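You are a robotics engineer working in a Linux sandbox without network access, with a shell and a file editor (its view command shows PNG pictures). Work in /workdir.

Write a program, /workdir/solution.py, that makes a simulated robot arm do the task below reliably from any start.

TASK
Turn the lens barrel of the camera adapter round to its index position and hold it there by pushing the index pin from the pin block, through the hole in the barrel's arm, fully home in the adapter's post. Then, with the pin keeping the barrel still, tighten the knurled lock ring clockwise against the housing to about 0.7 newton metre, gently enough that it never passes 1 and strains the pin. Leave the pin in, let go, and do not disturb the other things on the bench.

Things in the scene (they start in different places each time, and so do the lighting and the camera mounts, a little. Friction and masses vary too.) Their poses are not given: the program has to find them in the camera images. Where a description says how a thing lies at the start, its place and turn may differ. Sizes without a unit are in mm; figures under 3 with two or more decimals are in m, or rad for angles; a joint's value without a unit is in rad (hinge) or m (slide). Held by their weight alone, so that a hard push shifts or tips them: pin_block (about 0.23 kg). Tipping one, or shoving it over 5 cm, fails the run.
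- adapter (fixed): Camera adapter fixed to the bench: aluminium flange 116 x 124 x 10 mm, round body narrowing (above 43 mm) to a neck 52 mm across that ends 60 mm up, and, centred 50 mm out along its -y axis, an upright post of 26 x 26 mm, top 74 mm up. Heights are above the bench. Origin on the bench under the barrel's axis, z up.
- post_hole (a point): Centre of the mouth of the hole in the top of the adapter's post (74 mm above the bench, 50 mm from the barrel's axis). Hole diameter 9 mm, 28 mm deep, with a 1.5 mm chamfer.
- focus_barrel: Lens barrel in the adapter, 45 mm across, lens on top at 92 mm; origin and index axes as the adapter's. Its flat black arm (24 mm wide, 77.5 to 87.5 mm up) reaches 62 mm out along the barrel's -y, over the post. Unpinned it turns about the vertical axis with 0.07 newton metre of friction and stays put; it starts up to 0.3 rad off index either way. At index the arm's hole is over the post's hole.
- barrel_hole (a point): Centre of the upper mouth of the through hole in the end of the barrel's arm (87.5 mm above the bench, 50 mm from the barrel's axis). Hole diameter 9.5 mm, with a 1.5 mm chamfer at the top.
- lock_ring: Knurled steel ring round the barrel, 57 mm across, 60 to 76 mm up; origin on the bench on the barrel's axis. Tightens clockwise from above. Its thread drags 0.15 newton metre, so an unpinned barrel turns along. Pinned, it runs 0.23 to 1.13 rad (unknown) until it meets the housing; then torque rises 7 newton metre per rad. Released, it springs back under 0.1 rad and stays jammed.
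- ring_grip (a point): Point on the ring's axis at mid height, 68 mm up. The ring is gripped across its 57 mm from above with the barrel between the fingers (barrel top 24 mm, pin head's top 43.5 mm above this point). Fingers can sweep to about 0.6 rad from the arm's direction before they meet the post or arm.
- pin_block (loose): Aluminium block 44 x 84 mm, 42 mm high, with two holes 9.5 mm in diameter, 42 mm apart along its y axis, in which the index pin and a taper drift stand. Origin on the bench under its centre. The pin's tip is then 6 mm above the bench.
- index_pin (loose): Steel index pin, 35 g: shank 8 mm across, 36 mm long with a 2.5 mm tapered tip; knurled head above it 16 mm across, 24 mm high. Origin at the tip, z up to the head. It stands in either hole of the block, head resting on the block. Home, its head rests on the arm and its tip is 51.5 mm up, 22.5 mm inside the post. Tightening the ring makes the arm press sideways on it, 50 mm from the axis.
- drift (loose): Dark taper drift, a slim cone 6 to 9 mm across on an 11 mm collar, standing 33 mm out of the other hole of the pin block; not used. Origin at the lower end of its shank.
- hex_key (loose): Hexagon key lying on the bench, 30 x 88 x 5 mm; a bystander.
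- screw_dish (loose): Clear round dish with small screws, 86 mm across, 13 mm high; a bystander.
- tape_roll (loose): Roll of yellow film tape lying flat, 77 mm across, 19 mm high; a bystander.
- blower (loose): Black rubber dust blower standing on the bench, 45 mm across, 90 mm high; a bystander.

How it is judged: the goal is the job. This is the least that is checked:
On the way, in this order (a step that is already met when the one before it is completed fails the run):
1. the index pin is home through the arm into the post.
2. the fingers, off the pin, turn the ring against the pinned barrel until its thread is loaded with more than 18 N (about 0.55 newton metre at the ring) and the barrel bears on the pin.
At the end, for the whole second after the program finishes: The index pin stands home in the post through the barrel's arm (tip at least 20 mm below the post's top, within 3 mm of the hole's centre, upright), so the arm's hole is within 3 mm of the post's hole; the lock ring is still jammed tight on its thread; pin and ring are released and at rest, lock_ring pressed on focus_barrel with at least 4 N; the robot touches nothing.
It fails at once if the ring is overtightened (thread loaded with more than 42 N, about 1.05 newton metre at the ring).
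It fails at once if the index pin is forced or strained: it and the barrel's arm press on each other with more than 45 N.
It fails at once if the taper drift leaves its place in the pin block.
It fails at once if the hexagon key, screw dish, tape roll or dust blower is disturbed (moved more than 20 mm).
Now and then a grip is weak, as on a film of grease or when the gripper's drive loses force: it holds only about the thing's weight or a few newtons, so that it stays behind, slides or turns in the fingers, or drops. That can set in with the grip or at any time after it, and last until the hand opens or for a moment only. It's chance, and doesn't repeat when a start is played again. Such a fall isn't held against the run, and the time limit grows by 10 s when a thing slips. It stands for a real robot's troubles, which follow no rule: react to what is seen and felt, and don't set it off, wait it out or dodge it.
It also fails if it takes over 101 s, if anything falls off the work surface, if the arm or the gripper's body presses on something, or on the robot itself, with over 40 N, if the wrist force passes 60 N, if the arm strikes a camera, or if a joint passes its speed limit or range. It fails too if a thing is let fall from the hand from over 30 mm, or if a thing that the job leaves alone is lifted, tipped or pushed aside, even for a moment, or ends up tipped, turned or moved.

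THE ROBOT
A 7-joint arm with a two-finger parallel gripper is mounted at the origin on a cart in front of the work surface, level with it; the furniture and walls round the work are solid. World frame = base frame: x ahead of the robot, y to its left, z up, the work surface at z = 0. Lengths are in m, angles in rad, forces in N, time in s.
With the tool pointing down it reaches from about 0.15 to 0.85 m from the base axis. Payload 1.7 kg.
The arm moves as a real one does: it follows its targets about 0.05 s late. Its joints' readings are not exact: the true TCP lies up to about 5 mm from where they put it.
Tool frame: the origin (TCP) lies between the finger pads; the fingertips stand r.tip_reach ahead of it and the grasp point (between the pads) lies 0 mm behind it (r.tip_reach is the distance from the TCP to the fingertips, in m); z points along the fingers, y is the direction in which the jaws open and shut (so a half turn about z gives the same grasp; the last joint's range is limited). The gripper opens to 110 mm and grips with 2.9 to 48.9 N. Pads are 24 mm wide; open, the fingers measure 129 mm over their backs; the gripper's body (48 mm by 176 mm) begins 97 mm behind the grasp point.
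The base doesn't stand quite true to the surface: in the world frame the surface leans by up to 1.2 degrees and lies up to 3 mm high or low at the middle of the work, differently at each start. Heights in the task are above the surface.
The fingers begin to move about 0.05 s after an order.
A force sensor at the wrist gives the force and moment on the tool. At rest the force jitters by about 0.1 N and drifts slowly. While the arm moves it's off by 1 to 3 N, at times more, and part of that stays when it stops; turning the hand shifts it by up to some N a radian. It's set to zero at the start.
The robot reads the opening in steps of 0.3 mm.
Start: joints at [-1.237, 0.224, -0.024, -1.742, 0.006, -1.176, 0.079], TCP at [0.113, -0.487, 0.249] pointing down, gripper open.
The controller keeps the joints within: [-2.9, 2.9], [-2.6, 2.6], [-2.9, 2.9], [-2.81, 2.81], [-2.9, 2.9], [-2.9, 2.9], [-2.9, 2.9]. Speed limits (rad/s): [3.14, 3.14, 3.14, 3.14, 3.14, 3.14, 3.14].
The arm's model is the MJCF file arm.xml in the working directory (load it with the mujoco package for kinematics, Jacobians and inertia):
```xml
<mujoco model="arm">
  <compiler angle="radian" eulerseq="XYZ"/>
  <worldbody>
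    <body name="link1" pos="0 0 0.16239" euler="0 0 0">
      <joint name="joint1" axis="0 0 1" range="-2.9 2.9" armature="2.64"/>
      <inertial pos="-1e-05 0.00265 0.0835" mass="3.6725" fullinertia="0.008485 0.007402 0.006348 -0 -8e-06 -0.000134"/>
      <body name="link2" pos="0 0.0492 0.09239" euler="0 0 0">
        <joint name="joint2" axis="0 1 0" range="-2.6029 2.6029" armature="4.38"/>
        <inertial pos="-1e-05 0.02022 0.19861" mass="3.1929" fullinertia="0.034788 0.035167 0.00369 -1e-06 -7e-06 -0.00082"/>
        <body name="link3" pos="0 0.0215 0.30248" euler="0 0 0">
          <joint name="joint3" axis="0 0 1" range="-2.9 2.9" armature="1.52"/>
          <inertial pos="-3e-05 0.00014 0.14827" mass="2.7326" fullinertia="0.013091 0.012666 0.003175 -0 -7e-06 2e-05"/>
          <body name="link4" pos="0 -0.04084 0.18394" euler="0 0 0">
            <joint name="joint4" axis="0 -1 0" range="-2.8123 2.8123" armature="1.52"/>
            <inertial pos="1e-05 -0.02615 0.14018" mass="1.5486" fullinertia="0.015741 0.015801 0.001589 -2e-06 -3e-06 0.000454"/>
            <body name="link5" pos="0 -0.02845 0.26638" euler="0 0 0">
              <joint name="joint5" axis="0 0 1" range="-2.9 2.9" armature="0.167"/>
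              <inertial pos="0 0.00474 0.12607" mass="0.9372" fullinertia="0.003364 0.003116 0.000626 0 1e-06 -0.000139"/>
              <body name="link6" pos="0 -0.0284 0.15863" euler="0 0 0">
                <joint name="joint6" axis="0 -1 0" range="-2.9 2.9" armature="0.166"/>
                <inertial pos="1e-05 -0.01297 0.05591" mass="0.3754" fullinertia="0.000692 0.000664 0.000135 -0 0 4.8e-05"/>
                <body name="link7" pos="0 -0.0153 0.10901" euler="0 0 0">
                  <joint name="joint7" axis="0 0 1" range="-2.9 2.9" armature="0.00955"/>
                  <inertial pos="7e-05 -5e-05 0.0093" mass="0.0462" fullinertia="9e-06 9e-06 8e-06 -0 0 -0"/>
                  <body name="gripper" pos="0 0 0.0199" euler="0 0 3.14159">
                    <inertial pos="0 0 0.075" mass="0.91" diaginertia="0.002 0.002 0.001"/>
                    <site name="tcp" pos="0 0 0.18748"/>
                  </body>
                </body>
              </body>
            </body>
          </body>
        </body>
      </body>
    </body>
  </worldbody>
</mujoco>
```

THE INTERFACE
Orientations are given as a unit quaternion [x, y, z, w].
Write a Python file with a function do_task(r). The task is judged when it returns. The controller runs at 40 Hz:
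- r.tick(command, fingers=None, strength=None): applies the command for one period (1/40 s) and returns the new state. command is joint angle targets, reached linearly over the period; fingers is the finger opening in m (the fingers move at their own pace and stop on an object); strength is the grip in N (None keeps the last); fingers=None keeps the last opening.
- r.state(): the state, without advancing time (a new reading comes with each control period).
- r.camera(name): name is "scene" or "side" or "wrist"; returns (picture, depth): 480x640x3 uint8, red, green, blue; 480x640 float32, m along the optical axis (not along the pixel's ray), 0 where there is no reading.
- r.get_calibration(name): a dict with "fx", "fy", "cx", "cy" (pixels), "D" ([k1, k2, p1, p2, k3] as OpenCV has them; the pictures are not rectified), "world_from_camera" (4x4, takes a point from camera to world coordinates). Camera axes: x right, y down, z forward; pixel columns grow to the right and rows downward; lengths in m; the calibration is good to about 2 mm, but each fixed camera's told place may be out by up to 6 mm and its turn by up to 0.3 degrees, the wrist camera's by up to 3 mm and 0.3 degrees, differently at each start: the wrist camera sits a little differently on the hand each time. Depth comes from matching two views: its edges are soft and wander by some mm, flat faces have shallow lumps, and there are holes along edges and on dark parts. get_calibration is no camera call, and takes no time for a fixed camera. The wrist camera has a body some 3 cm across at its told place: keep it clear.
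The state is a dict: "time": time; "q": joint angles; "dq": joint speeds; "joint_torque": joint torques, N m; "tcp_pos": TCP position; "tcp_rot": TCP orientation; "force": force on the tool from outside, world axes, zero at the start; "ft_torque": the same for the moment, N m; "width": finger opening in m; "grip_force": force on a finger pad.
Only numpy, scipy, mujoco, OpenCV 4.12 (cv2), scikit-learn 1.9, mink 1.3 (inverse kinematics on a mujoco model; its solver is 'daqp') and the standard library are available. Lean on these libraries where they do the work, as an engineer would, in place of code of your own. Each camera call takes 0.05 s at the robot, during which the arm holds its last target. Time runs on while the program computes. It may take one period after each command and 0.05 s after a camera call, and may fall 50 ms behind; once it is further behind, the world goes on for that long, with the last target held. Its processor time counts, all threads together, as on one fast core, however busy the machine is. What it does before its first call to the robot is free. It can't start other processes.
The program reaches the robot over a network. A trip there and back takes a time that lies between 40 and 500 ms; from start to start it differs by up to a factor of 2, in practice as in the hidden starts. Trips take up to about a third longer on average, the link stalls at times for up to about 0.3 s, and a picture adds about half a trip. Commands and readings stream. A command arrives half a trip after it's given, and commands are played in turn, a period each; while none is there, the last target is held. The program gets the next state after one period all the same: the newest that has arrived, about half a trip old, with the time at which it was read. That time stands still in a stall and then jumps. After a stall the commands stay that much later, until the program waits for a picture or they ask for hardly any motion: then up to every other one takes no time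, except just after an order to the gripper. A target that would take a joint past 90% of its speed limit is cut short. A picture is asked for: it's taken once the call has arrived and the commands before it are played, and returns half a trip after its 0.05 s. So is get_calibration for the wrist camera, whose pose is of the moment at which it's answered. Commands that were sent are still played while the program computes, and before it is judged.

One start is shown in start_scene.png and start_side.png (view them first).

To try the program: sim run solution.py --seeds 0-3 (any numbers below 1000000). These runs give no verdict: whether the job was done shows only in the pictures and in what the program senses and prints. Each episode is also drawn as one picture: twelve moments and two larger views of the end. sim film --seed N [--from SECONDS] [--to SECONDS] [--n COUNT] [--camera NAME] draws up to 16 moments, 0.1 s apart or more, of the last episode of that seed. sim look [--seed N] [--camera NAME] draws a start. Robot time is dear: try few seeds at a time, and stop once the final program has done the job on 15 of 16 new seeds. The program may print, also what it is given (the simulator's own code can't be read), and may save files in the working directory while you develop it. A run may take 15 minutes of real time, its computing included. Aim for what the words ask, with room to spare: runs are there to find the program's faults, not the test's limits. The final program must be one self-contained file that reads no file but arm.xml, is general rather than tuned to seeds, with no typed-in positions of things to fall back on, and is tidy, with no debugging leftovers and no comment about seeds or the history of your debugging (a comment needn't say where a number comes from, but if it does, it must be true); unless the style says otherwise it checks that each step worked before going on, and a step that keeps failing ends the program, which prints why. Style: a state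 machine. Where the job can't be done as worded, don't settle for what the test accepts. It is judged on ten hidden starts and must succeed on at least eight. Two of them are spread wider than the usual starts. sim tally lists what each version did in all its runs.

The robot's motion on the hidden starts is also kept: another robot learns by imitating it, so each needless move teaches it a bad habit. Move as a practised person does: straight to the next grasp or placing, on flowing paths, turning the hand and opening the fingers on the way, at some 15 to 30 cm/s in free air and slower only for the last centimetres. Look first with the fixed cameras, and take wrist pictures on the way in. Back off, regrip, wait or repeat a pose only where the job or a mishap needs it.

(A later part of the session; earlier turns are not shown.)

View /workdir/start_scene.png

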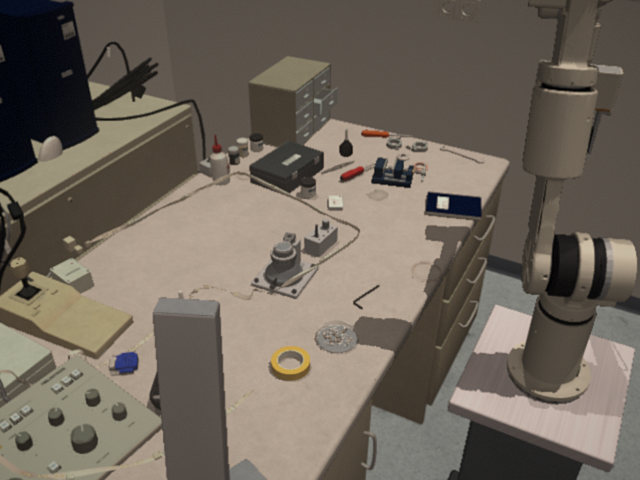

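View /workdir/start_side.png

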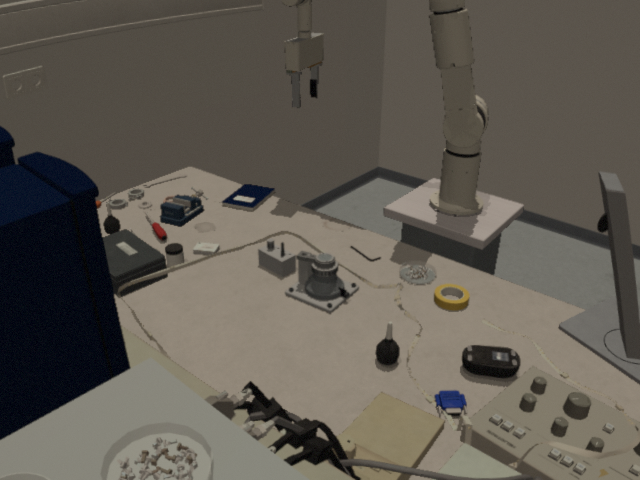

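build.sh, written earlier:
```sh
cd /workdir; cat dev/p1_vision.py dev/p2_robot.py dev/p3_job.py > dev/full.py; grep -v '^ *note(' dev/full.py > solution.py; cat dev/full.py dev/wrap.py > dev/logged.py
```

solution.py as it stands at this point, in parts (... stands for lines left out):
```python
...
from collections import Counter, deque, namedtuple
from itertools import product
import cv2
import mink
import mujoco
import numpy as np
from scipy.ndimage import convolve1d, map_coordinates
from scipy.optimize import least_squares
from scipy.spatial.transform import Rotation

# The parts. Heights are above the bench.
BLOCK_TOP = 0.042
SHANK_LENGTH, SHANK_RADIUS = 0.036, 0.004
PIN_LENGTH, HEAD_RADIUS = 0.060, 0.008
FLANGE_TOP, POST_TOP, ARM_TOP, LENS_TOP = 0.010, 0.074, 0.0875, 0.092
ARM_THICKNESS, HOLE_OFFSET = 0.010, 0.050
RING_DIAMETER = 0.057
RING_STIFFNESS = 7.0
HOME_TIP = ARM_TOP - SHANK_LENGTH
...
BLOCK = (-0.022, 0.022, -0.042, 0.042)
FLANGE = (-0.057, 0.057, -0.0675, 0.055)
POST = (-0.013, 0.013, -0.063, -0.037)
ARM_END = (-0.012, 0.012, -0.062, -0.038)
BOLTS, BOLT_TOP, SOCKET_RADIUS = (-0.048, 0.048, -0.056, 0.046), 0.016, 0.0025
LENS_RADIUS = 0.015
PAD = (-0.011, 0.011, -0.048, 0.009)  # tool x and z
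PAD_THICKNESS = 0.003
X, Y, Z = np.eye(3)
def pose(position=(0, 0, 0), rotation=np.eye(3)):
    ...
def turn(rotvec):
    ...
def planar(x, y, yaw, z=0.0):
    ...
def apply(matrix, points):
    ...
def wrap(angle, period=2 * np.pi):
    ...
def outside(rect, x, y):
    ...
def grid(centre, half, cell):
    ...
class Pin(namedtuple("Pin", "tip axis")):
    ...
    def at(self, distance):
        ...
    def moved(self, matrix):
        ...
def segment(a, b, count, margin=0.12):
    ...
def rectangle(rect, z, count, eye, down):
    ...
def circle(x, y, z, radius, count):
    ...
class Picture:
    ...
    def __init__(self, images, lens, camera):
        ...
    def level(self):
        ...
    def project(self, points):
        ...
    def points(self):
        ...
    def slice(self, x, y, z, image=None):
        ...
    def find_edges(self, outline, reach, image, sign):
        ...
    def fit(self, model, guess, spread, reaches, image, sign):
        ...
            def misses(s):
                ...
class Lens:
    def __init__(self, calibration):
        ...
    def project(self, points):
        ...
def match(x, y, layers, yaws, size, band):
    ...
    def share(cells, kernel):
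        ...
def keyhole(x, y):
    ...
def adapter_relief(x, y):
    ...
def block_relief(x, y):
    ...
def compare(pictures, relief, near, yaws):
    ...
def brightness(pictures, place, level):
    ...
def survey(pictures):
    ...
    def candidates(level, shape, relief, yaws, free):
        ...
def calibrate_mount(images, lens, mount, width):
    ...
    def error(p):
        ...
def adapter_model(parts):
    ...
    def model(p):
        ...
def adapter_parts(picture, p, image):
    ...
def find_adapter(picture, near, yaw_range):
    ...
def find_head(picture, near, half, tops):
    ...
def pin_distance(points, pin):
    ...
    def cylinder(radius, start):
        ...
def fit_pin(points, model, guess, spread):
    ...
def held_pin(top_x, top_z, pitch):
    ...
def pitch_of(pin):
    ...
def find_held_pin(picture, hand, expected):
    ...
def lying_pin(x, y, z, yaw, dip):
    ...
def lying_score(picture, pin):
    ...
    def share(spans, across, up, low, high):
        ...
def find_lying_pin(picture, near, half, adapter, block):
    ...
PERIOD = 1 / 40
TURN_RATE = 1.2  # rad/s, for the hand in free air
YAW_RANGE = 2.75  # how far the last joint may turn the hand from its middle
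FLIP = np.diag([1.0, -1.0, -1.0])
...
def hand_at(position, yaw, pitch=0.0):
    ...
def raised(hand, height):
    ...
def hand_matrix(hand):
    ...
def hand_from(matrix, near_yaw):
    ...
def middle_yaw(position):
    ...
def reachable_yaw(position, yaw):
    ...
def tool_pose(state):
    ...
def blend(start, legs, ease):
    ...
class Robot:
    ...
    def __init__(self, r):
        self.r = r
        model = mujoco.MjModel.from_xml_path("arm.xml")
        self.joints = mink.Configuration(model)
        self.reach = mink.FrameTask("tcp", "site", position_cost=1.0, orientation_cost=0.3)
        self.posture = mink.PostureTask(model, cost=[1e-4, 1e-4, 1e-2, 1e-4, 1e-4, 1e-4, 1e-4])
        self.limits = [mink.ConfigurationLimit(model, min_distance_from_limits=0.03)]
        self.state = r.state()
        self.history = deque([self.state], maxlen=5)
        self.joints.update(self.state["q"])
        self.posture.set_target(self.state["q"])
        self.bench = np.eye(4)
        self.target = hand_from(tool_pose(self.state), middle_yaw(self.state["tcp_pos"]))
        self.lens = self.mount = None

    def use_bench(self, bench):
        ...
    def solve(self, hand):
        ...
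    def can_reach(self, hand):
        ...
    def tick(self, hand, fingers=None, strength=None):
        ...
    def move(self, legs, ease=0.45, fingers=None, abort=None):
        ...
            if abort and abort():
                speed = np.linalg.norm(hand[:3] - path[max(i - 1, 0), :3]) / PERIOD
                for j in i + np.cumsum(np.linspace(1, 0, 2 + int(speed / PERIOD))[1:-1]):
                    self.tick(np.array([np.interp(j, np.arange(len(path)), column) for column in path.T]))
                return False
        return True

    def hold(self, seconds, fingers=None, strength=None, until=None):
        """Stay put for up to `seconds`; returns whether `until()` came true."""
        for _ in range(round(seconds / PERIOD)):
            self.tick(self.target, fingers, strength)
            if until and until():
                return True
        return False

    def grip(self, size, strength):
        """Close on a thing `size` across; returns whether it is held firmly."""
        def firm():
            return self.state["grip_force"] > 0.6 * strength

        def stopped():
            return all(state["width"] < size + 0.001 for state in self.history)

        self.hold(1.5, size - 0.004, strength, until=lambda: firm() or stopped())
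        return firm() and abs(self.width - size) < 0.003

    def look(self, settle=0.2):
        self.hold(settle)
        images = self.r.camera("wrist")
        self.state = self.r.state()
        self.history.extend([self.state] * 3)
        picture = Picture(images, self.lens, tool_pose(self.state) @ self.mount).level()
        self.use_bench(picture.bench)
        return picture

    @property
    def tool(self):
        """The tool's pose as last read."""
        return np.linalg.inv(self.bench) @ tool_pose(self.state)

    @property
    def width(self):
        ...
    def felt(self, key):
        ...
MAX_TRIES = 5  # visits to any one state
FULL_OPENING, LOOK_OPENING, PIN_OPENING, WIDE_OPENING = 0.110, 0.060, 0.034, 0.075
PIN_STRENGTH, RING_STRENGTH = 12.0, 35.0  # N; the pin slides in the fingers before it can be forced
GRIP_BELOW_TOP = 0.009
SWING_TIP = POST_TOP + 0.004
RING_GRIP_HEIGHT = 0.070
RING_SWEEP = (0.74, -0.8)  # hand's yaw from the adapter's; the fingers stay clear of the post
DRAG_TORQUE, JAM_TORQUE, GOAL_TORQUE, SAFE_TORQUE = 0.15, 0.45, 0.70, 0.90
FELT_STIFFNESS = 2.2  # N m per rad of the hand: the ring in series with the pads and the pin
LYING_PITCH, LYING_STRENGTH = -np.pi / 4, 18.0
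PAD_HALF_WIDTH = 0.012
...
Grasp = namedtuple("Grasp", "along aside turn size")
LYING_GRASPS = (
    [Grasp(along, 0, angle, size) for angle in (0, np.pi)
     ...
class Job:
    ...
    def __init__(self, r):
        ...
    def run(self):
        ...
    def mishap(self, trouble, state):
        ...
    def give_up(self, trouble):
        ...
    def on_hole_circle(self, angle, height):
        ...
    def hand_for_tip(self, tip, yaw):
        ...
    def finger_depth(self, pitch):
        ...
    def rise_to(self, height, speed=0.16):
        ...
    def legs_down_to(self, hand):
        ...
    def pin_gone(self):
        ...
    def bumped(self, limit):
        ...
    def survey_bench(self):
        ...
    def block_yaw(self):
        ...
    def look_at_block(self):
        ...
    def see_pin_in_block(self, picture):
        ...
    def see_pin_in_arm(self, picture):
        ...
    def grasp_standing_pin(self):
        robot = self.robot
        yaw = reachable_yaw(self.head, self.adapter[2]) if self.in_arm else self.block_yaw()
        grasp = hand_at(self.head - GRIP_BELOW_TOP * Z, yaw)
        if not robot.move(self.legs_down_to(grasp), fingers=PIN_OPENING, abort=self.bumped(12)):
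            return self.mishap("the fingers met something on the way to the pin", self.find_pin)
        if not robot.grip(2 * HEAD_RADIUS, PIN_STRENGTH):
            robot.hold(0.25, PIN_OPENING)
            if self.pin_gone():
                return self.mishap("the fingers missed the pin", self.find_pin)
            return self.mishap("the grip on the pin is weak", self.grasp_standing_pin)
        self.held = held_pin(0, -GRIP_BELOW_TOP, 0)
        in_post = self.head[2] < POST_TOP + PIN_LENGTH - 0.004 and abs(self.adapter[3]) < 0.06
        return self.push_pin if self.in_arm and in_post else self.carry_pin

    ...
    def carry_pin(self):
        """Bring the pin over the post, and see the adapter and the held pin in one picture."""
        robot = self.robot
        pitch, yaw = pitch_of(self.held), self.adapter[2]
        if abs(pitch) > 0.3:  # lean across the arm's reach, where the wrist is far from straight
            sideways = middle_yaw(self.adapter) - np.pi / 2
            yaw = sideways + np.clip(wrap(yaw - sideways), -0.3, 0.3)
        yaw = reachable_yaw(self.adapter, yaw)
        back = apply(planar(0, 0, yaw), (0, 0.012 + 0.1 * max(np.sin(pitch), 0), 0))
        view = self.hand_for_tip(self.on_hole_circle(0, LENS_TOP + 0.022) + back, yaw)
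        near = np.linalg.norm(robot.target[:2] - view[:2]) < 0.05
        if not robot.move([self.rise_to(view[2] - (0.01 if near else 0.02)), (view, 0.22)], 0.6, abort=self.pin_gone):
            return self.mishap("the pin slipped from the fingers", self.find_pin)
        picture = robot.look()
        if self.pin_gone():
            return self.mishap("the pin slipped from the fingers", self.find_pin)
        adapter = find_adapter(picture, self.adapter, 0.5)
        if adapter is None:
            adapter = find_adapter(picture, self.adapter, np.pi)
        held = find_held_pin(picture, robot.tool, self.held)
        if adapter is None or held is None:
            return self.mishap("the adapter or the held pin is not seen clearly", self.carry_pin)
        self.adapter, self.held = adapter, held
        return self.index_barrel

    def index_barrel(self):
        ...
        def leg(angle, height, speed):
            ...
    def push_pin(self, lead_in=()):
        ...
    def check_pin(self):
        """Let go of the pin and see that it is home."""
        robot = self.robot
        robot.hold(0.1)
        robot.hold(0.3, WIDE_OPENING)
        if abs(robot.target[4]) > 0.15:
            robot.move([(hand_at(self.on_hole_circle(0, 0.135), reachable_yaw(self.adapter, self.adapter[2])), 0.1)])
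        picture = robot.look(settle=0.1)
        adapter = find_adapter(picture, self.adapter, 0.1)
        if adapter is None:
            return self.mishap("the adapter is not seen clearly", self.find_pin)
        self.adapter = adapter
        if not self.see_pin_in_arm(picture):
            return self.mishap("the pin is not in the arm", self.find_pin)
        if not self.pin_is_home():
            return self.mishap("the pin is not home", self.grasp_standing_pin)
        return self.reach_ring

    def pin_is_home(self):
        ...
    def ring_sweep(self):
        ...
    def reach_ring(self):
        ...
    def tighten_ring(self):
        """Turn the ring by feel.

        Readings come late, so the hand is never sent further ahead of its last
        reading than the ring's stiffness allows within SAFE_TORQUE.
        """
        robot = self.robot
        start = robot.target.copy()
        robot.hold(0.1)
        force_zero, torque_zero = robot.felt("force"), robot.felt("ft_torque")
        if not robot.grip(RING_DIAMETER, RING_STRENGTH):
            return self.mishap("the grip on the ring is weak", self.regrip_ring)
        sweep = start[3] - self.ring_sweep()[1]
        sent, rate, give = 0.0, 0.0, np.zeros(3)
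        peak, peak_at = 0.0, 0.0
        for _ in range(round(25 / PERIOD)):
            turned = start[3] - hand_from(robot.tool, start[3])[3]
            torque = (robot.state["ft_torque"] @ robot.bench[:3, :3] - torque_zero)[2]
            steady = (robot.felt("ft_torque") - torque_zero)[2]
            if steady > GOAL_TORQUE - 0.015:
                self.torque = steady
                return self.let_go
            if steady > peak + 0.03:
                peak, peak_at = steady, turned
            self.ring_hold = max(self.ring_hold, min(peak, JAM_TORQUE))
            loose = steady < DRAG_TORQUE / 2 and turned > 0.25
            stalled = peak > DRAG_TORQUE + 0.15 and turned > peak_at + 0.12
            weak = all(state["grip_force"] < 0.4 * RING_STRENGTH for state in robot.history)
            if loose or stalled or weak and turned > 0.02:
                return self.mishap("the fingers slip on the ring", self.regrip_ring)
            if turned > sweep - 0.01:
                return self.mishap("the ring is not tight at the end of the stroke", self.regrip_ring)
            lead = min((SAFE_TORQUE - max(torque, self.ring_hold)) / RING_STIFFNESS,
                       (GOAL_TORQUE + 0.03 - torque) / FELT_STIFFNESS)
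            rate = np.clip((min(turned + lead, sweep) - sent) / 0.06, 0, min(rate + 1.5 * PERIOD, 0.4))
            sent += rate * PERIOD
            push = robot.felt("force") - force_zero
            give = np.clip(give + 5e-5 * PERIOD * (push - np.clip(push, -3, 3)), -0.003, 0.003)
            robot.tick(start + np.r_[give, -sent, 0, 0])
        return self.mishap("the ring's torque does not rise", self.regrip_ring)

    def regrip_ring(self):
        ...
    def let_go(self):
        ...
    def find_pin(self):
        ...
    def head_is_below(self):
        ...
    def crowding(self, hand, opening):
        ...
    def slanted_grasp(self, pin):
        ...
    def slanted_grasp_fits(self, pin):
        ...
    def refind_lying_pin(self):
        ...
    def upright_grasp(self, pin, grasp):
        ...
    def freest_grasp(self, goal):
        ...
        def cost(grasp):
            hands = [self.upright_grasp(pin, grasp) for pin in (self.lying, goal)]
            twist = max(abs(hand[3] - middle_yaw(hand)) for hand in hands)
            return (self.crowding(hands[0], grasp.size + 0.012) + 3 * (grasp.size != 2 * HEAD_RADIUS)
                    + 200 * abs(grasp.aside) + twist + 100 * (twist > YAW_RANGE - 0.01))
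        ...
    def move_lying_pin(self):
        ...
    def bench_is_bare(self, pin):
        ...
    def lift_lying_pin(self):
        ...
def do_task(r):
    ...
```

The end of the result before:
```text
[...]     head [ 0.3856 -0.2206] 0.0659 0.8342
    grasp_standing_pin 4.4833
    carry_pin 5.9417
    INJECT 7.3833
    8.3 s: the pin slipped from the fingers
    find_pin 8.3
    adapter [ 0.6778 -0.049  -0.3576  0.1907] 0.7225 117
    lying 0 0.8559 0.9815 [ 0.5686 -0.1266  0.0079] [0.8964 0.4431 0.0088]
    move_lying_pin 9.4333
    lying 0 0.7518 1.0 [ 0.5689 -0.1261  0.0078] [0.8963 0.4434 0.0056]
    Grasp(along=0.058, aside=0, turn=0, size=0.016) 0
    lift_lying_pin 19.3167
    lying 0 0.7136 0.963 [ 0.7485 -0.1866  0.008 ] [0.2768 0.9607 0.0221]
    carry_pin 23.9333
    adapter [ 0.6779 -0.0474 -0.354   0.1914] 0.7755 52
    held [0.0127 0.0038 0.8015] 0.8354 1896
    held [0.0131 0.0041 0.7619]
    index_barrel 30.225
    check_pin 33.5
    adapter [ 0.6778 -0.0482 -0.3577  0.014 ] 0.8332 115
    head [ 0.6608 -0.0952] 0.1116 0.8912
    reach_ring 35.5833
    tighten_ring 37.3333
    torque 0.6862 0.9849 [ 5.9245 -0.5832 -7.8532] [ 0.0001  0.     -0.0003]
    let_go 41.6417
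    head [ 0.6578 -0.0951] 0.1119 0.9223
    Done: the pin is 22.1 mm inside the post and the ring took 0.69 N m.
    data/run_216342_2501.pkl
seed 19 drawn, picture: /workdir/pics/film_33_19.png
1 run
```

```bash
cd /workdir; python - <<'E'
s=open('dev/p2_robot.py').read()
a=s.index("    def grip(self");b=s.index("    def look(")
s=s[:a]+'''    def grip(self, size, strength):
        """Close on a thing `size` across; returns whether it is held firmly.

        Keeps the last force and moment felt before the pads touched in `unloaded`.
        """
        def is_open():
            return self.width > size + 0.002

        def firm():
            return self.state["grip_force"] > 0.6 * strength

        if not is_open():
            self.hold(1.0, until=is_open)
        for _ in range(round(1.5 / PERIOD)):
            if is_open():
                self.unloaded = self.felt("force"), self.felt("ft_torque")
            self.tick(self.target, size - 0.004, strength)
            if firm() or all(state["width"] < size + 0.001 for state in self.history):
                break
        return firm() and abs(self.width - size) < 0.003

'''+s[b:]
s=s.replace("        self.lens = self.mount = None","        self.lens = self.mount = self.unloaded = None")
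s=s.replace('''    def hold(self, seconds, fingers=None, strength=None, until=None):
        """Stay put for up to `seconds`; returns whether `until()` came true."""
        for _ in range(round(seconds / PERIOD)):
            self.tick(self.target, fingers, strength)
            if until and until():
                return True
        return False
''','''    def hold(self, seconds, fingers=None, until=None):
        """Stay put for `seconds`, or until `until()` comes true."""
        for _ in range(round(seconds / PERIOD)):
            self.tick(self.target, fingers)
            if until and until():
                break
''')
s=s.replace("    def look(self, settle=0.2):\n",'    def look(self, settle=0.2):\n        """Take a wrist picture once the arm has settled, and change to its bench frame."""\n')
open('dev/p2_robot.py','w').write(s)
s=open('dev/p3_job.py').read()
s=s.replace('''        robot.hold(0.1)
        force_zero, torque_zero = robot.felt("force"), robot.felt("ft_torque")
''','').replace('''        sweep = start[3] - self.ring_sweep()[1]
''','''        force_zero, torque_zero = robot.unloaded
        sweep = start[3] - self.ring_sweep()[1]
''')
s=s.replace('''            robot.hold(0.25, PIN_OPENING)
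            if self.pin_gone():
                return self.mishap("the fingers missed the pin", self.find_pin)
''','''            if self.pin_gone():
                return self.mishap("the fingers missed the pin", self.find_pin)
            robot.hold(0.1, PIN_OPENING)
''')
s=s.replace("+ 200 * abs(grasp.aside) + twist","+ 200 * abs(grasp.aside) + 30 * abs(grasp.along - 0.046) + twist")
open('dev/p3_job.py','w').write(s)
s=open('dev/p1_vision.py').read()
a=s.index("# The parts.");b=s.index("X, Y, Z =")
s=s[:a]+'''# The parts. Heights are above the bench; rectangles are (x0, x1, y0, y1).
BLOCK, BLOCK_TOP = (-0.022, 0.022, -0.042, 0.042), 0.042
PIN_LENGTH, HEAD_RADIUS = 0.060, 0.008
SHANK_LENGTH, SHANK_RADIUS = 0.036, 0.004
POST, POST_TOP = (-0.013, 0.013, -0.063, -0.037), 0.074
ARM_END, ARM_TOP, ARM_THICKNESS = (-0.012, 0.012, -0.062, -0.038), 0.0875, 0.010
FLANGE_TOP, LENS_TOP = 0.010, 0.092
HOLE_OFFSET = 0.050
HOME_TIP = ARM_TOP - SHANK_LENGTH
RING_DIAMETER = 0.057
RING_STIFFNESS = 7.0  # N m per rad

# Details as they show in wrist pictures.
FLANGE = (-0.057, 0.057, -0.0675, 0.055)
BOLTS, BOLT_TOP, SOCKET_RADIUS = (-0.048, 0.048, -0.056, 0.046), 0.016, 0.0025
LENS_RADIUS = 0.015
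PAD, PAD_THICKNESS = (-0.011, 0.011, -0.048, 0.009), 0.003  # black face, in tool x and z

'''+s[b:]
open('dev/p1_vision.py','w').write(s)
E
sh dev/build.sh; cat solution.py | sed -n '1,520p'
```

```bash
cd /workdir; sed -n '520,$p' solution.py; awk 'length>120{print FNR": "length}' solution.py
```

```text
"""Index a camera adapter's barrel, pin it, and tighten its lock ring.

The pin is set into the hole in the barrel's arm and used as a handle to swing
the arm over the post, then pushed home. The ring is turned by feel. Lengths are
in metres. A "bench frame" has z = 0 on the bench as one picture shows it.
"""
from collections import Counter, deque, namedtuple
from itertools import product

import cv2
import mink
import mujoco
import numpy as np
from scipy.ndimage import convolve1d, map_coordinates
from scipy.optimize import least_squares
from scipy.spatial.transform import Rotation

# The parts. Heights are above the bench; rectangles are (x0, x1, y0, y1).
BLOCK, BLOCK_TOP = (-0.022, 0.022, -0.042, 0.042), 0.042
PIN_LENGTH, HEAD_RADIUS = 0.060, 0.008
SHANK_LENGTH, SHANK_RADIUS = 0.036, 0.004
POST, POST_TOP = (-0.013, 0.013, -0.063, -0.037), 0.074
ARM_END, ARM_TOP, ARM_THICKNESS = (-0.012, 0.012, -0.062, -0.038), 0.0875, 0.010
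FLANGE_TOP, LENS_TOP = 0.010, 0.092
HOLE_OFFSET = 0.050
HOME_TIP = ARM_TOP - SHANK_LENGTH
RING_DIAMETER = 0.057
RING_STIFFNESS = 7.0  # N m per rad

# Details as they show in wrist pictures.
FLANGE = (-0.057, 0.057, -0.0675, 0.055)
BOLTS, BOLT_TOP, SOCKET_RADIUS = (-0.048, 0.048, -0.056, 0.046), 0.016, 0.0025
LENS_RADIUS = 0.015
PAD, PAD_THICKNESS = (-0.011, 0.011, -0.048, 0.009), 0.003  # black face, in tool x and z

X, Y, Z = np.eye(3)


# ---------------------------------------------------------------- geometry

def pose(position=(0, 0, 0), rotation=np.eye(3)):
    matrix = np.eye(4)
    matrix[:3, :3], matrix[:3, 3] = rotation, position
    return matrix


def turn(rotvec):
    return cv2.Rodrigues(np.array(rotvec, float))[0]


def planar(x, y, yaw, z=0.0):
    return pose((x, y, z), turn(yaw * Z))


def apply(matrix, points):
    return np.asarray(points) @ matrix[:3, :3].T + matrix[:3, 3]


def wrap(angle, period=2 * np.pi):
    return (angle + period / 2) % period - period / 2


def outside(rect, x, y):
    """Signed distance from a rectangle's sides, negative inside."""
    return np.maximum(np.maximum(rect[0] - x, x - rect[1]), np.maximum(rect[2] - y, y - rect[3]))


def grid(centre, half, cell):
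    steps = [c + np.arange(-h, h + cell / 2, cell) for c, h in zip(centre, half)]
    return np.meshgrid(*steps, indexing="ij")


class Pin(namedtuple("Pin", "tip axis")):
    """The index pin's tip, and its direction from the tip to the head."""

    def at(self, distance):
        return self.tip + distance * self.axis

    def moved(self, matrix):
        return Pin(apply(matrix, self.tip), matrix[:3, :3] @ self.axis)


# An outline is an (n, 2, 3) array: points on an edge, each with a second point
# just ahead of it. It runs anticlockwise round a face seen from the camera.

def segment(a, b, count, margin=0.12):
    a, b = np.array(a, float), np.array(b, float)
    along = np.linspace(margin, 1 - margin, count)[:, None] + [0, 1e-3]
    return a + along[..., None] * (b - a)


def rectangle(rect, z, count, eye, down):
    """Sides -x, -y, +x, +y of a box's top, taken `down` lower on the walls that face `eye`."""
    x0, x1, y0, y1 = rect
    corners = np.array([(x0, y0, z), (x1, y0, z), (x1, y1, z), (x0, y1, z)])
    facing = (eye[0] < x0, eye[1] < y0, eye[0] > x1, eye[1] > y1)
    return np.concatenate([segment(corners[i - 1], corners[i], count) - facing[i] * down * Z for i in range(4)])


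def circle(x, y, z, radius, count):
    angle = np.linspace(0, 2 * np.pi, count, endpoint=False)[:, None] + [0, 1e-3]
    return np.stack([x + radius * np.cos(angle), y + radius * np.sin(angle), z + 0 * angle], -1)


# ---------------------------------------------------------------- pictures

class Picture:
    """A colour and depth picture; geometry is in the frame that `camera` is given in."""

    def __init__(self, images, lens, camera):
        self.gray = images[0].astype(np.float32) @ np.full(3, 1 / 3, np.float32)
        self.depth = np.where(images[1] > 0, images[1], np.nan).astype(np.float32)
        self.lens, self.camera = lens, camera
        self.bench = self.height = None

    def level(self):
        """Fit the bench plane and change from the world frame to the bench frame."""
        points = apply(self.camera, (self.lens.rays[::6, ::6] * self.depth[::6, ::6, None]).reshape(-1, 3))
        points = points[(abs(points[:, 2]) < 0.03) & (np.hypot(*points[:, :2].T) < 0.95)]
        terms = np.c_[points[:, :2], np.ones(len(points))]
        plane = np.array([0, 0, np.median(points[:, 2])])
        for tolerance in (0.015, 0.008, 0.005, 0.004, 0.003, 0.003):
            near = abs(terms @ plane - points[:, 2]) < tolerance
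            plane = np.linalg.lstsq(terms[near], points[near, 2], rcond=None)[0]
        self.bench = pose(plane[2] * Z, turn((plane[1], -plane[0], 0)))
        self.camera = np.linalg.inv(self.bench) @ self.camera
        self.height = self.lens.rays @ self.camera[2, :3].astype(np.float32) * self.depth + float(self.camera[2, 3])
        return self

    def project(self, points):
        return self.lens.project((points - self.camera[:3, 3]) @ self.camera[:3, :3])

    def points(self):
        """The surface point at every pixel that has a depth."""
        return apply(self.camera, (self.lens.rays * self.depth[..., None])[np.isfinite(self.depth)])

    def slice(self, x, y, z, image=None):
        """Height (or value of `image`) along the rays through a 2-d array of points; NaN where unseen."""
        pixels = self.project(np.stack(np.broadcast_arrays(x, y, z), -1)).astype(np.float32)
        return cv2.remap(self.height if image is None else image, pixels, None, cv2.INTER_NEAREST, borderValue=np.nan)

    def find_edges(self, outline, reach, image, sign):
        """Search across an outline for steps in `image`; returns their pixels, normals and weights.

        `sign` is 1 where the image rises outward, -1 where it falls, 0 for either.
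        Points that something higher hides get no weight.
        """
        pixels = self.project(outline)
        along = pixels[:, 1] - pixels[:, 0]
        along /= np.linalg.norm(along, axis=1, keepdims=True)
        outward = np.c_[-along[:, 1], along[:, 0]]
        offsets = np.arange(-reach - 1, reach + 1.1, 0.25)
        probes = pixels[:, :1] + offsets[:, None] * outward[:, None]
        probes = np.array([probes + k * along[:, None] for k in (-1.5, 0, 1.5)]).transpose(3, 0, 1, 2)[::-1]
        usable = ((probes > 0) & (probes < np.reshape(self.gray.shape, (2, 1, 1, 1)) - 1)).all((0, 1, 3))
        profile = map_coordinates(self.gray, probes, order=1, mode="nearest")
        if self.height is not None:
            rise = map_coordinates(self.height, probes, order=0, mode="nearest") - outline[:, :1, 2]
            usable &= ~(rise > 0.012).any((0, 2))
            if image == "height":
                profile = np.clip(np.nan_to_num(rise, nan=-0.003), -0.007, 0.005) * 1e4
        step, offsets = (profile[..., 6:] - profile[..., :-6]).mean(0), offsets[3:-3]
        sign = np.broadcast_to(sign, len(outline))[:, None]
        step = np.where(sign == 0, abs(step), step * sign)
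        best, peak = step.argmax(1), step.max(1)
        share = np.clip(step - 0.6 * peak[:, None], 0, None) * (abs(offsets - offsets[best, None]) < 1.6)
        found = (share @ offsets) / (share.sum(1) + 1e-9)
        usable &= (best > 0) & (best < len(offsets) - 1)
        return pixels[:, 0] + found[:, None] * outward, outward, np.clip((peak - 2) / 6, 0, 1) * usable

    def fit(self, model, guess, spread, reaches, image, sign):
        """Fit the outline model(parameters) to edges in the "height" or "gray" image.

        Returns the parameters and which of the outline's points lie on an edge.
        """
        guess, spread = np.array(guess, float), np.array(spread, float)
        noise = 1.2 if image == "height" else 0.5
        shift = np.zeros(len(guess))
        for reach in reaches:
            pixels, outward, weight = self.find_edges(model(guess + shift * spread), reach, image, sign)

            def misses(s):
                return ((self.project(model(guess + s * spread)[:, 0]) - pixels) * outward).sum(1) / noise

            base = misses(shift)
            slope = np.array([misses(shift + 1e-3 * e) - base for e in np.eye(len(guess))]).T / 1e-3
            terms = np.vstack([slope * weight[:, None], np.eye(len(guess))])
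            errors = np.r_[base * weight, shift]
            shift = shift + least_squares(lambda s: errors + terms @ s, 0 * shift, lambda s: terms.copy(),
                                          loss="soft_l1" if reach > 3 else "cauchy", ftol=1e-4).x
        return guess + shift * spread, (abs(misses(shift)) < 2) & (weight > 0.3)


class Lens:
    def __init__(self, calibration):
        self.focal = np.array([calibration["fx"], calibration["fy"]])
        self.centre = np.array([calibration["cx"], calibration["cy"]])
        self.distortion = np.array(calibration["D"], float)
        matrix = np.array([[self.focal[0], 0, self.centre[0]], [0, self.focal[1], self.centre[1]], Z])
        x, y = cv2.initInverseRectificationMap(matrix, self.distortion, None, np.eye(3), (640, 480), cv2.CV_32FC1)
        self.rays = np.dstack([x, y, np.ones_like(x)])

    def project(self, points):
        k1, k2, p1, p2, k3 = self.distortion
        x, y = points[..., 0] / points[..., 2], points[..., 1] / points[..., 2]
        r2 = np.minimum(x * x + y * y, 1.0)
        gain = 1 + r2 * (k1 + r2 * (k2 + r2 * k3)) + 2 * (p1 * y + p2 * x)
        return np.stack([x * gain + p2 * r2, y * gain + p1 * r2], -1) * self.focal + self.centre


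def match(x, y, layers, yaws, size, band):
    """Best place for a shape on a grid; returns (x, y, yaw) and a score from 0 to 1.

    Each layer is (cells that may be on the shape, cells that may be off it, the
    shape's signed distance). `band` is the margin round the shape that must be off.
    """
    cell = x[1, 0] - x[0, 0]
    u, v = grid((0, 0), (round(size / cell) * cell,) * 2, cell)

    def share(cells, kernel):
        return cv2.filter2D(cells.astype(np.float32), -1, (kernel / kernel.sum()).astype(np.float32),
                            borderType=cv2.BORDER_CONSTANT)

    scores = np.ones((len(yaws), *x.shape), np.float32)
    for score, yaw in zip(scores, yaws):
        for on, off, shape in layers:
            distance = shape(u * np.cos(yaw) + v * np.sin(yaw), v * np.cos(yaw) - u * np.sin(yaw))
            score *= share(on, distance < 0) * share(off, (distance > band[0]) & (distance < band[1])) ** 2
    k, i, j = np.unravel_index(scores.argmax(), scores.shape)
    return np.array([x[i, j], y[i, j], wrap(yaws[k])]), float(scores[k, i, j])


# ---------------------------------------------------------------- finding things

def keyhole(x, y):
    return np.minimum(np.hypot(x, y) - 0.026, outside((-0.012, 0.012, -0.062, 0), x, y))


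def adapter_relief(x, y):
    radius = np.hypot(x, y)
    height = np.interp(radius, (0.0225, 0.0226, 0.0285, 0.0286, 0.045, 0.0451), (0.09, 0.076, 0.076, 0.045, 0.028, 0))
    height = np.maximum(height, FLANGE_TOP * (outside(FLANGE, x, y) < 0))
    return np.maximum(height, 0.082 * (outside(POST[:3] + (0,), x, y) < 0))


def block_relief(x, y):
    return BLOCK_TOP * (outside(BLOCK, x, y) < 0) + 0.018 * (np.hypot(x, abs(y) - 0.021) < 0.006)


def compare(pictures, relief, near, yaws):
    """Slide a drawn depth view of a relief over the real ones; returns (x, y, yaw) and the misfit."""
    cell, slack, level = 0.004, 8, 0.04
    u, v = grid((0, 0), (36 * cell,) * 2, cell)
    x, y = grid(near[:2], ((36 + slack) * cell,) * 2, cell)
    heights = np.arange(0.007, 0.095, 0.005, dtype=np.float32)
    misfit = np.zeros((len(yaws), 2 * slack + 1, 2 * slack + 1))
    for picture in pictures:
        ray = np.r_[near[:2], level] - picture.camera[:3, 3]
        shifts = [np.c_[np.eye(2), (ray[1::-1] / ray[2] * (z - level) / cell)] for z in heights]
        seen = np.lib.stride_tricks.sliding_window_view(picture.slice(x, y, level), misfit.shape[1:])
        for k, yaw in enumerate(yaws):
            solid = relief(u * np.cos(yaw) + v * np.sin(yaw), v * np.cos(yaw) - u * np.sin(yaw)).astype(np.float32)
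            drawn = np.zeros_like(solid)
            for z, shift in zip(heights, shifts):
                drawn[cv2.warpAffine(solid, shift, solid.shape, flags=cv2.WARP_INVERSE_MAP) >= z] = z + 0.002
            region = cv2.dilate(drawn, np.ones((9, 9)))[::2, ::2] > 0
            errors = abs(seen[::2, ::2][region] - cv2.GaussianBlur(drawn, (0, 0), 1)[::2, ::2][region, None, None])
            misfit[k] += np.minimum(np.nan_to_num(errors, nan=0.010), 0.02).mean(0) / len(pictures)
    k, i, j = np.unravel_index(misfit.argmin(), misfit.shape)
    return np.array([near[0] + (i - slack) * cell, near[1] + (j - slack) * cell, wrap(yaws[k])]), misfit[k, i, j]


def brightness(pictures, place, level):
    """Gray value of the surface at `level` round a place, as a share of the bench's."""
    x, y = grid(place[:2], (0.02, 0.02), 0.004)
    shares = [0.0]
    for picture in pictures:
        surface = abs(picture.slice(x, y, level) - level) < 0.015
        if surface.mean() > 0.3:
            bench = np.median(picture.gray[::8, ::8][abs(picture.height[::8, ::8]) < 0.005])
            shares.append(np.median(picture.slice(x, y, level, picture.gray)[surface]) / bench)
    return max(shares)


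def survey(pictures):
    """Rough (x, y, yaw) of the adapter, and of the likeliest pin blocks, best first; or None."""
    x, y = grid((0.54, 0), (0.32, 0.56), 0.004)

    def candidates(level, shape, relief, yaws, free):
        height = np.fmin(*[picture.slice(x, y, level) for picture in pictures])
        raised, fits = (height > 0.72 * level) & free, []
        for _ in range(4):
            layer = raised & (height < level + 0.025) & free, ~raised, shape
            place, score = match(x, y, [layer], yaws[::4], 0.088, (0.004, 0.024))
            free = free & (np.hypot(x - place[0], y - place[1]) > 0.07)
            if score > 0.2:
                place, misfit = compare(pictures, relief, place, yaws)
                darkness = np.clip(0.6 - brightness(pictures, place, level), 0, 0.4)  # both are bare metal
                fits.append((misfit + 0.015 * darkness, place))
        return [place for _, place in sorted(fits, key=lambda fit: fit[0])]

    adapters = candidates(0.085, keyhole, adapter_relief, np.arange(32) * np.pi / 16, np.ones(x.shape, bool))
    if not adapters:
        return None
    blocks = candidates(BLOCK_TOP, lambda u, v: outside(BLOCK, u, v), block_relief, np.arange(16) * np.pi / 16,
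                        np.hypot(x - adapters[0][0], y - adapters[0][1]) > 0.06)
    return (adapters[0], blocks[:2]) if blocks else None


def calibrate_mount(images, lens, mount, width):
    """Correct the wrist camera's pose on the hand from the outline of the black finger pads."""
    x0, x1, z0, z1 = PAD
    outline = []
    for side in (-1, 1):
        face, back = side * width / 2, side * (width / 2 + PAD_THICKNESS)
        corners = [(x1, face, z1), (x0, face, z1), (x0, face, z0), (x0, back, z0), (x1, back, z0), (x1, back, z1)]
        for i, count in enumerate((3, 12, 20, 3, 12, 20)):
            outline.append(segment(*(corners[i - 1], corners[i])[::side], count, 0.1 if count > 3 else 0.35))
    outline = np.concatenate(outline)

    def error(p):
        return pose(mount[:3, 3] + p[:3], turn(p[3:]) @ mount[:3, :3])

    fitted, matched = Picture(images, lens, mount).fit(
        lambda p: apply(mount @ np.linalg.inv(error(p)), outline),
        np.zeros(6), [0.002] * 3 + [0.002] * 3, (16, 8, 3, 2), "gray", 1)
    return error(fitted), matched.mean()


def adapter_model(parts):
    """Outline model from (moves with the barrel, outline, sign) parts; returns it and its signs."""
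    def model(p):
        frames = planar(*p[:3]), planar(p[0], p[1], p[2] + p[3])
        return np.concatenate([apply(frames[on_barrel], outline) for on_barrel, outline, _ in parts])
    return model, np.concatenate([np.full(len(outline), sign) for _, outline, sign in parts])


def adapter_parts(picture, p, image):
    eye = apply(np.linalg.inv(planar(*p[:3])), picture.camera[:3, 3])
    arm_eye = turn(-p[3] * Z) @ eye
    if image == "height":
        return [(0, rectangle(FLANGE, FLANGE_TOP, 20, eye, 0.005), -1),
                (0, rectangle(POST, POST_TOP, 8, eye, 0.003), -1),
                (1, rectangle(ARM_END, ARM_TOP, 10, arm_eye, 0.003)[:30], -1)]
    return [(0, np.concatenate([circle(x, y, BOLT_TOP, SOCKET_RADIUS, 12) for x in BOLTS[:2] for y in BOLTS[2:]]), 1),
            (0, rectangle(POST, POST_TOP, 10, eye, 0), 0),
            (1, rectangle(ARM_END, ARM_TOP, 12, arm_eye, ARM_THICKNESS)[:36], 0),
            (1, circle(0, 0, LENS_TOP, LENS_RADIUS, 32), -1)]


def find_adapter(picture, near, yaw_range):
    """The adapter's (x, y, yaw) and the barrel's angle off index from a wrist picture, or None."""
    x, y = grid(near[:2], (0.12, 0.12), 0.0025)
    low, high = picture.slice(x, y, FLANGE_TOP), picture.slice(x, y, 0.078)
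    layers = [(~(low < 0.005), ~((low > 0.005) & (low < 0.02)), lambda u, v: outside(FLANGE, u, v)),
              (~(high < 0.066), ~((high > 0.066) & (high < 0.1)), keyhole)]
    place, score = match(x, y, layers, near[2] + np.arange(-yaw_range, yaw_range, 0.07), 0.1, (0.002, 0.012))
    angles = np.arange(-0.7, 0.7, 0.02)
    u, v = grid((0, -0.052), (0.012, 0.009), 0.0015)
    arm = np.c_[u.ravel(), v.ravel(), 0 * u.ravel()]
    arms = np.array([apply(planar(place[0], place[1], place[2] + angle), arm) for angle in angles])
    height = picture.slice(arms[..., 0], arms[..., 1], ARM_TOP)
    cover = (abs(height - ARM_TOP) < 0.004).sum(1) - (height < ARM_TOP - 0.006).sum(1)
    fitted = np.r_[place, angles[cover.argmax()]]
    for image, spread, reaches in (("height", (0.003, 0.003, 0.05, 0.1), (8, 5, 4)),
                                   ("gray", (0.001, 0.001, 0.015, 0.03), (3, 2, 2))):
        model, signs = adapter_model(adapter_parts(picture, fitted, image))
        fitted, matched = picture.fit(model, fitted, spread, reaches, image, signs)
    return fitted if score > 0.4 and matched.sum() > 35 else None


def find_head(picture, near, half, tops):
    """Centre of the top face of a standing pin, at about one of the heights `tops`, or None."""
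    x, y = grid(near[:2], (half, half), 0.001)
    fits = []
    for top in tops:
        height = picture.slice(x, y, top)
        level = abs(height - top) < 0.003
        layer = level, ~level, lambda u, v: np.hypot(u, v) - HEAD_RADIUS
        place, score = match(x, y, [layer], [0], 0.015, (0.002, 0.006))
        if score > 0.55:
            fits.append((score, place[:2], np.nanmedian(height[np.hypot(x - place[0], y - place[1]) < 0.005])))
    if not fits:
        return None
    score, centre, top = max(fits, key=lambda fit: fit[0])
    centre, _ = picture.fit(lambda p: circle(*p, top, HEAD_RADIUS, 32), centre, (0.001, 0.001), (3, 2), "gray", 0)
    return np.r_[centre, top]


def pin_distance(points, pin):
    """Signed distance of points from the pin's surface."""
    along = (points - pin.tip) @ pin.axis
    radial = np.linalg.norm(points - pin.tip - along[:, None] * pin.axis, axis=1)

    def cylinder(radius, start):
        a, b = radial - radius, np.maximum(start - along, along - PIN_LENGTH)
        return np.hypot(np.maximum(a, 0), np.maximum(b, 0)) + np.minimum(np.maximum(a, b), 0)

    return np.minimum(cylinder(HEAD_RADIUS, SHANK_LENGTH), cylinder(SHANK_RADIUS, 0))


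def fit_pin(points, model, guess, spread):
    """Fit the pin model(parameters) to surface points; returns them and the share of points on it."""
    guess, spread = np.array(guess, float), np.array(spread, float)
    points = points[::1 + len(points) // 700]
    shift = np.zeros(len(guess))
    for noise in (0.002, 0.0005):
        shift = least_squares(lambda s: np.r_[pin_distance(points, model(guess + s * spread)) / noise, s],
                              shift, loss="cauchy", max_nfev=20).x
    fitted = guess + shift * spread
    return fitted, np.mean(abs(pin_distance(points, model(fitted))) < 0.001)


def held_pin(top_x, top_z, pitch):
    """The pin in the tool frame; pitching the hand by `pitch` stands it upright."""
    axis = np.array([np.sin(pitch), 0, -np.cos(pitch)])
    return Pin(np.array([top_x, 0, top_z]) - PIN_LENGTH * axis, axis)


def pitch_of(pin):
    return np.arctan2(pin.axis[0], -pin.axis[2])


def find_held_pin(picture, hand, expected):
    """Where the pin sits between the fingers (tool frame), or None."""
    points = picture.points()
    points = apply(np.linalg.inv(hand), points[points[:, 2] > LENS_TOP + 0.006])
    points = points[(abs(points[:, 1]) < 0.005) & (np.linalg.norm(points, axis=1) < 0.085)]
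    if len(points) < 300:
        return None
    pitch, fits = pitch_of(expected), []
    for swing in (0, 0.35, -0.35, 0.7, -0.7, 1.1, -1.1):
        axis, centre = held_pin(0, 0, pitch + swing).axis, np.median(points, axis=0)
        top = centre + np.percentile((points - centre) @ axis, 97) * axis
        fits.append(fit_pin(points, lambda p: held_pin(*p), (top[0], top[2], pitch + swing), (0.01, 0.01, 0.3)))
        if fits[-1][1] > 0.8:
            break
    fitted, share = max(fits, key=lambda fit: fit[1])
    if share < 0.55:
        return None
    if abs(fitted[2] - pitch) < 0.04:  # a turn this small is within the depth's error
        fitted[2] = pitch
    face = hand @ pose(held_pin(*fitted).at(PIN_LENGTH), turn((np.pi - fitted[2]) * Y))
    (shift, _), _ = picture.fit(lambda p: apply(face, circle(*p, 0, HEAD_RADIUS, 48)),
                                (0, 0), (0.001, 0.001), (4, 2), "gray", 0)
    fitted[:2] -= shift * np.array([np.cos(fitted[2]), np.sin(fitted[2])])
    return held_pin(*fitted)


def lying_pin(x, y, z, yaw, dip):
    """A pin whose head's lower face is centred at (x, y, z), with the head toward -y turned by `yaw`."""
    axis = np.array([np.sin(yaw) * np.cos(dip), -np.cos(yaw) * np.cos(dip), np.sin(dip)])
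    return Pin(np.array([x, y, z]) - SHANK_LENGTH * axis, axis)


def lying_score(picture, pin):
    """From 0 to 1: the picture shows the ridges of head and shank at their heights, and a drop beside them."""
    side = np.cross(Z, pin.axis)

    def share(spans, across, up, low, high):
        """Share of the samples seen between `low` and `high`; hidden ones count half."""
        points = np.array([pin.at(s) + a * side + up * Z for s in spans for a in across])
        rise = picture.slice(*points.T[..., None])[:, 0] - points[:, 2]
        return (np.sum((rise > low) & (rise < high)) + 0.5 * np.sum(~(rise < 0.012))) / len(points)

    head, shank = np.linspace(0.039, 0.056, 9), np.linspace(0.006, 0.028, 9)
    ridges = (share(head, (-0.002, 0, 0.002), HEAD_RADIUS, -0.0025, 0.0015)
              * share(shank, (-0.001, 0, 0.001), SHANK_RADIUS, -0.0035, 0.0015))
    flanks = [share(head, [sign * 0.014], 0, -1, -0.003) * share(shank, [sign * 0.01], 0, -1, -0.003) for sign in (-1, 1)]
    ends = share((-0.007, PIN_LENGTH + 0.007), (-0.002, 0, 0.002), 0, -1, -0.002)
    return ridges * max(flanks) * (1 + min(flanks) + ends) / 3


def find_lying_pin(picture, near, half, adapter, block):
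    """The pin lying on the bench, the flange or the block, or None."""
    x, y = grid(near[:2], (half, half), 0.002)
    points = picture.points()
    best_score, best = 0.3, None
    u, v, _ = apply(np.linalg.inv(planar(*adapter[:3])), np.dstack([x, y, 0 * x])).transpose(2, 0, 1)
    for support, allowed in ((0, outside(FLANGE, u, v) > 0.002),
                             (FLANGE_TOP, (outside(FLANGE, u, v) < 0.008) & (np.hypot(u, v) > 0.045)),
                             (BLOCK_TOP, np.hypot(x - block[0], y - block[1]) < 0.06)):
        height = picture.slice(x, y, support + 0.012) - support
        head = (height > 0.012) & (height < 0.019) & allowed
        shank = (height > 0.006) & (height < 0.015)
        low = height < 0.008
        likely = cv2.blur(head * 1.0, (4, 4)) ** 2 * cv2.blur(low * 1.0, (17, 17))
        for _ in range(8 if support == 0 else 3):
            i, j = np.unravel_index(likely.argmax(), likely.shape)
            if likely[i, j] < 0.15:
                break
            likely[np.hypot(x - x[i, j], y - y[i, j]) < 0.025] = 0
            crop = np.s_[max(i - 28, 0):i + 29, max(j - 28, 0):j + 29]
            layers = [(head[crop], ~head[crop], lambda u, v: outside((-0.005, 0.005, -0.022, -0.002), u, v)),
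                      (shank[crop], ~(head | shank)[crop],
                       lambda u, v: np.where(v > 0, outside((-0.0025, 0.0025, 0, 0.033), u, v), 1))]
            place, score = match(x[crop], y[crop], layers, np.arange(32) * np.pi / 16, 0.044, (0.004, 0.009))
            if score < 0.15:
                continue
            guess = (place[0], place[1], support + HEAD_RADIUS, place[2], 0)
            close = points[(abs(points[:, 0] - place[0]) < 0.05) & (points[:, 2] > support + 0.005)]
            close = close[pin_distance(close, lying_pin(*guess)) < 0.005]
            if len(close) > 100:
                pin = lying_pin(*fit_pin(close, lambda p: lying_pin(*p), guess, (0.004, 0.004, 0.003, 0.2, 0.1))[0])
                if (score := lying_score(picture, pin)) > best_score:
                    best_score, best = score, pin
    return best


# ---------------------------------------------------------------- the robot

PERIOD = 1 / 40
TURN_RATE = 1.2  # rad/s, for the hand in free air
YAW_RANGE = 2.75  # how far the last joint may turn the hand from its middle
FLIP = np.diag([1.0, -1.0, -1.0])

# A hand pose is (x, y, z, yaw, pitch, roll). With all angles zero the fingers
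# point down and the camera is on the -y side; pitch tips the fingers toward it.
```

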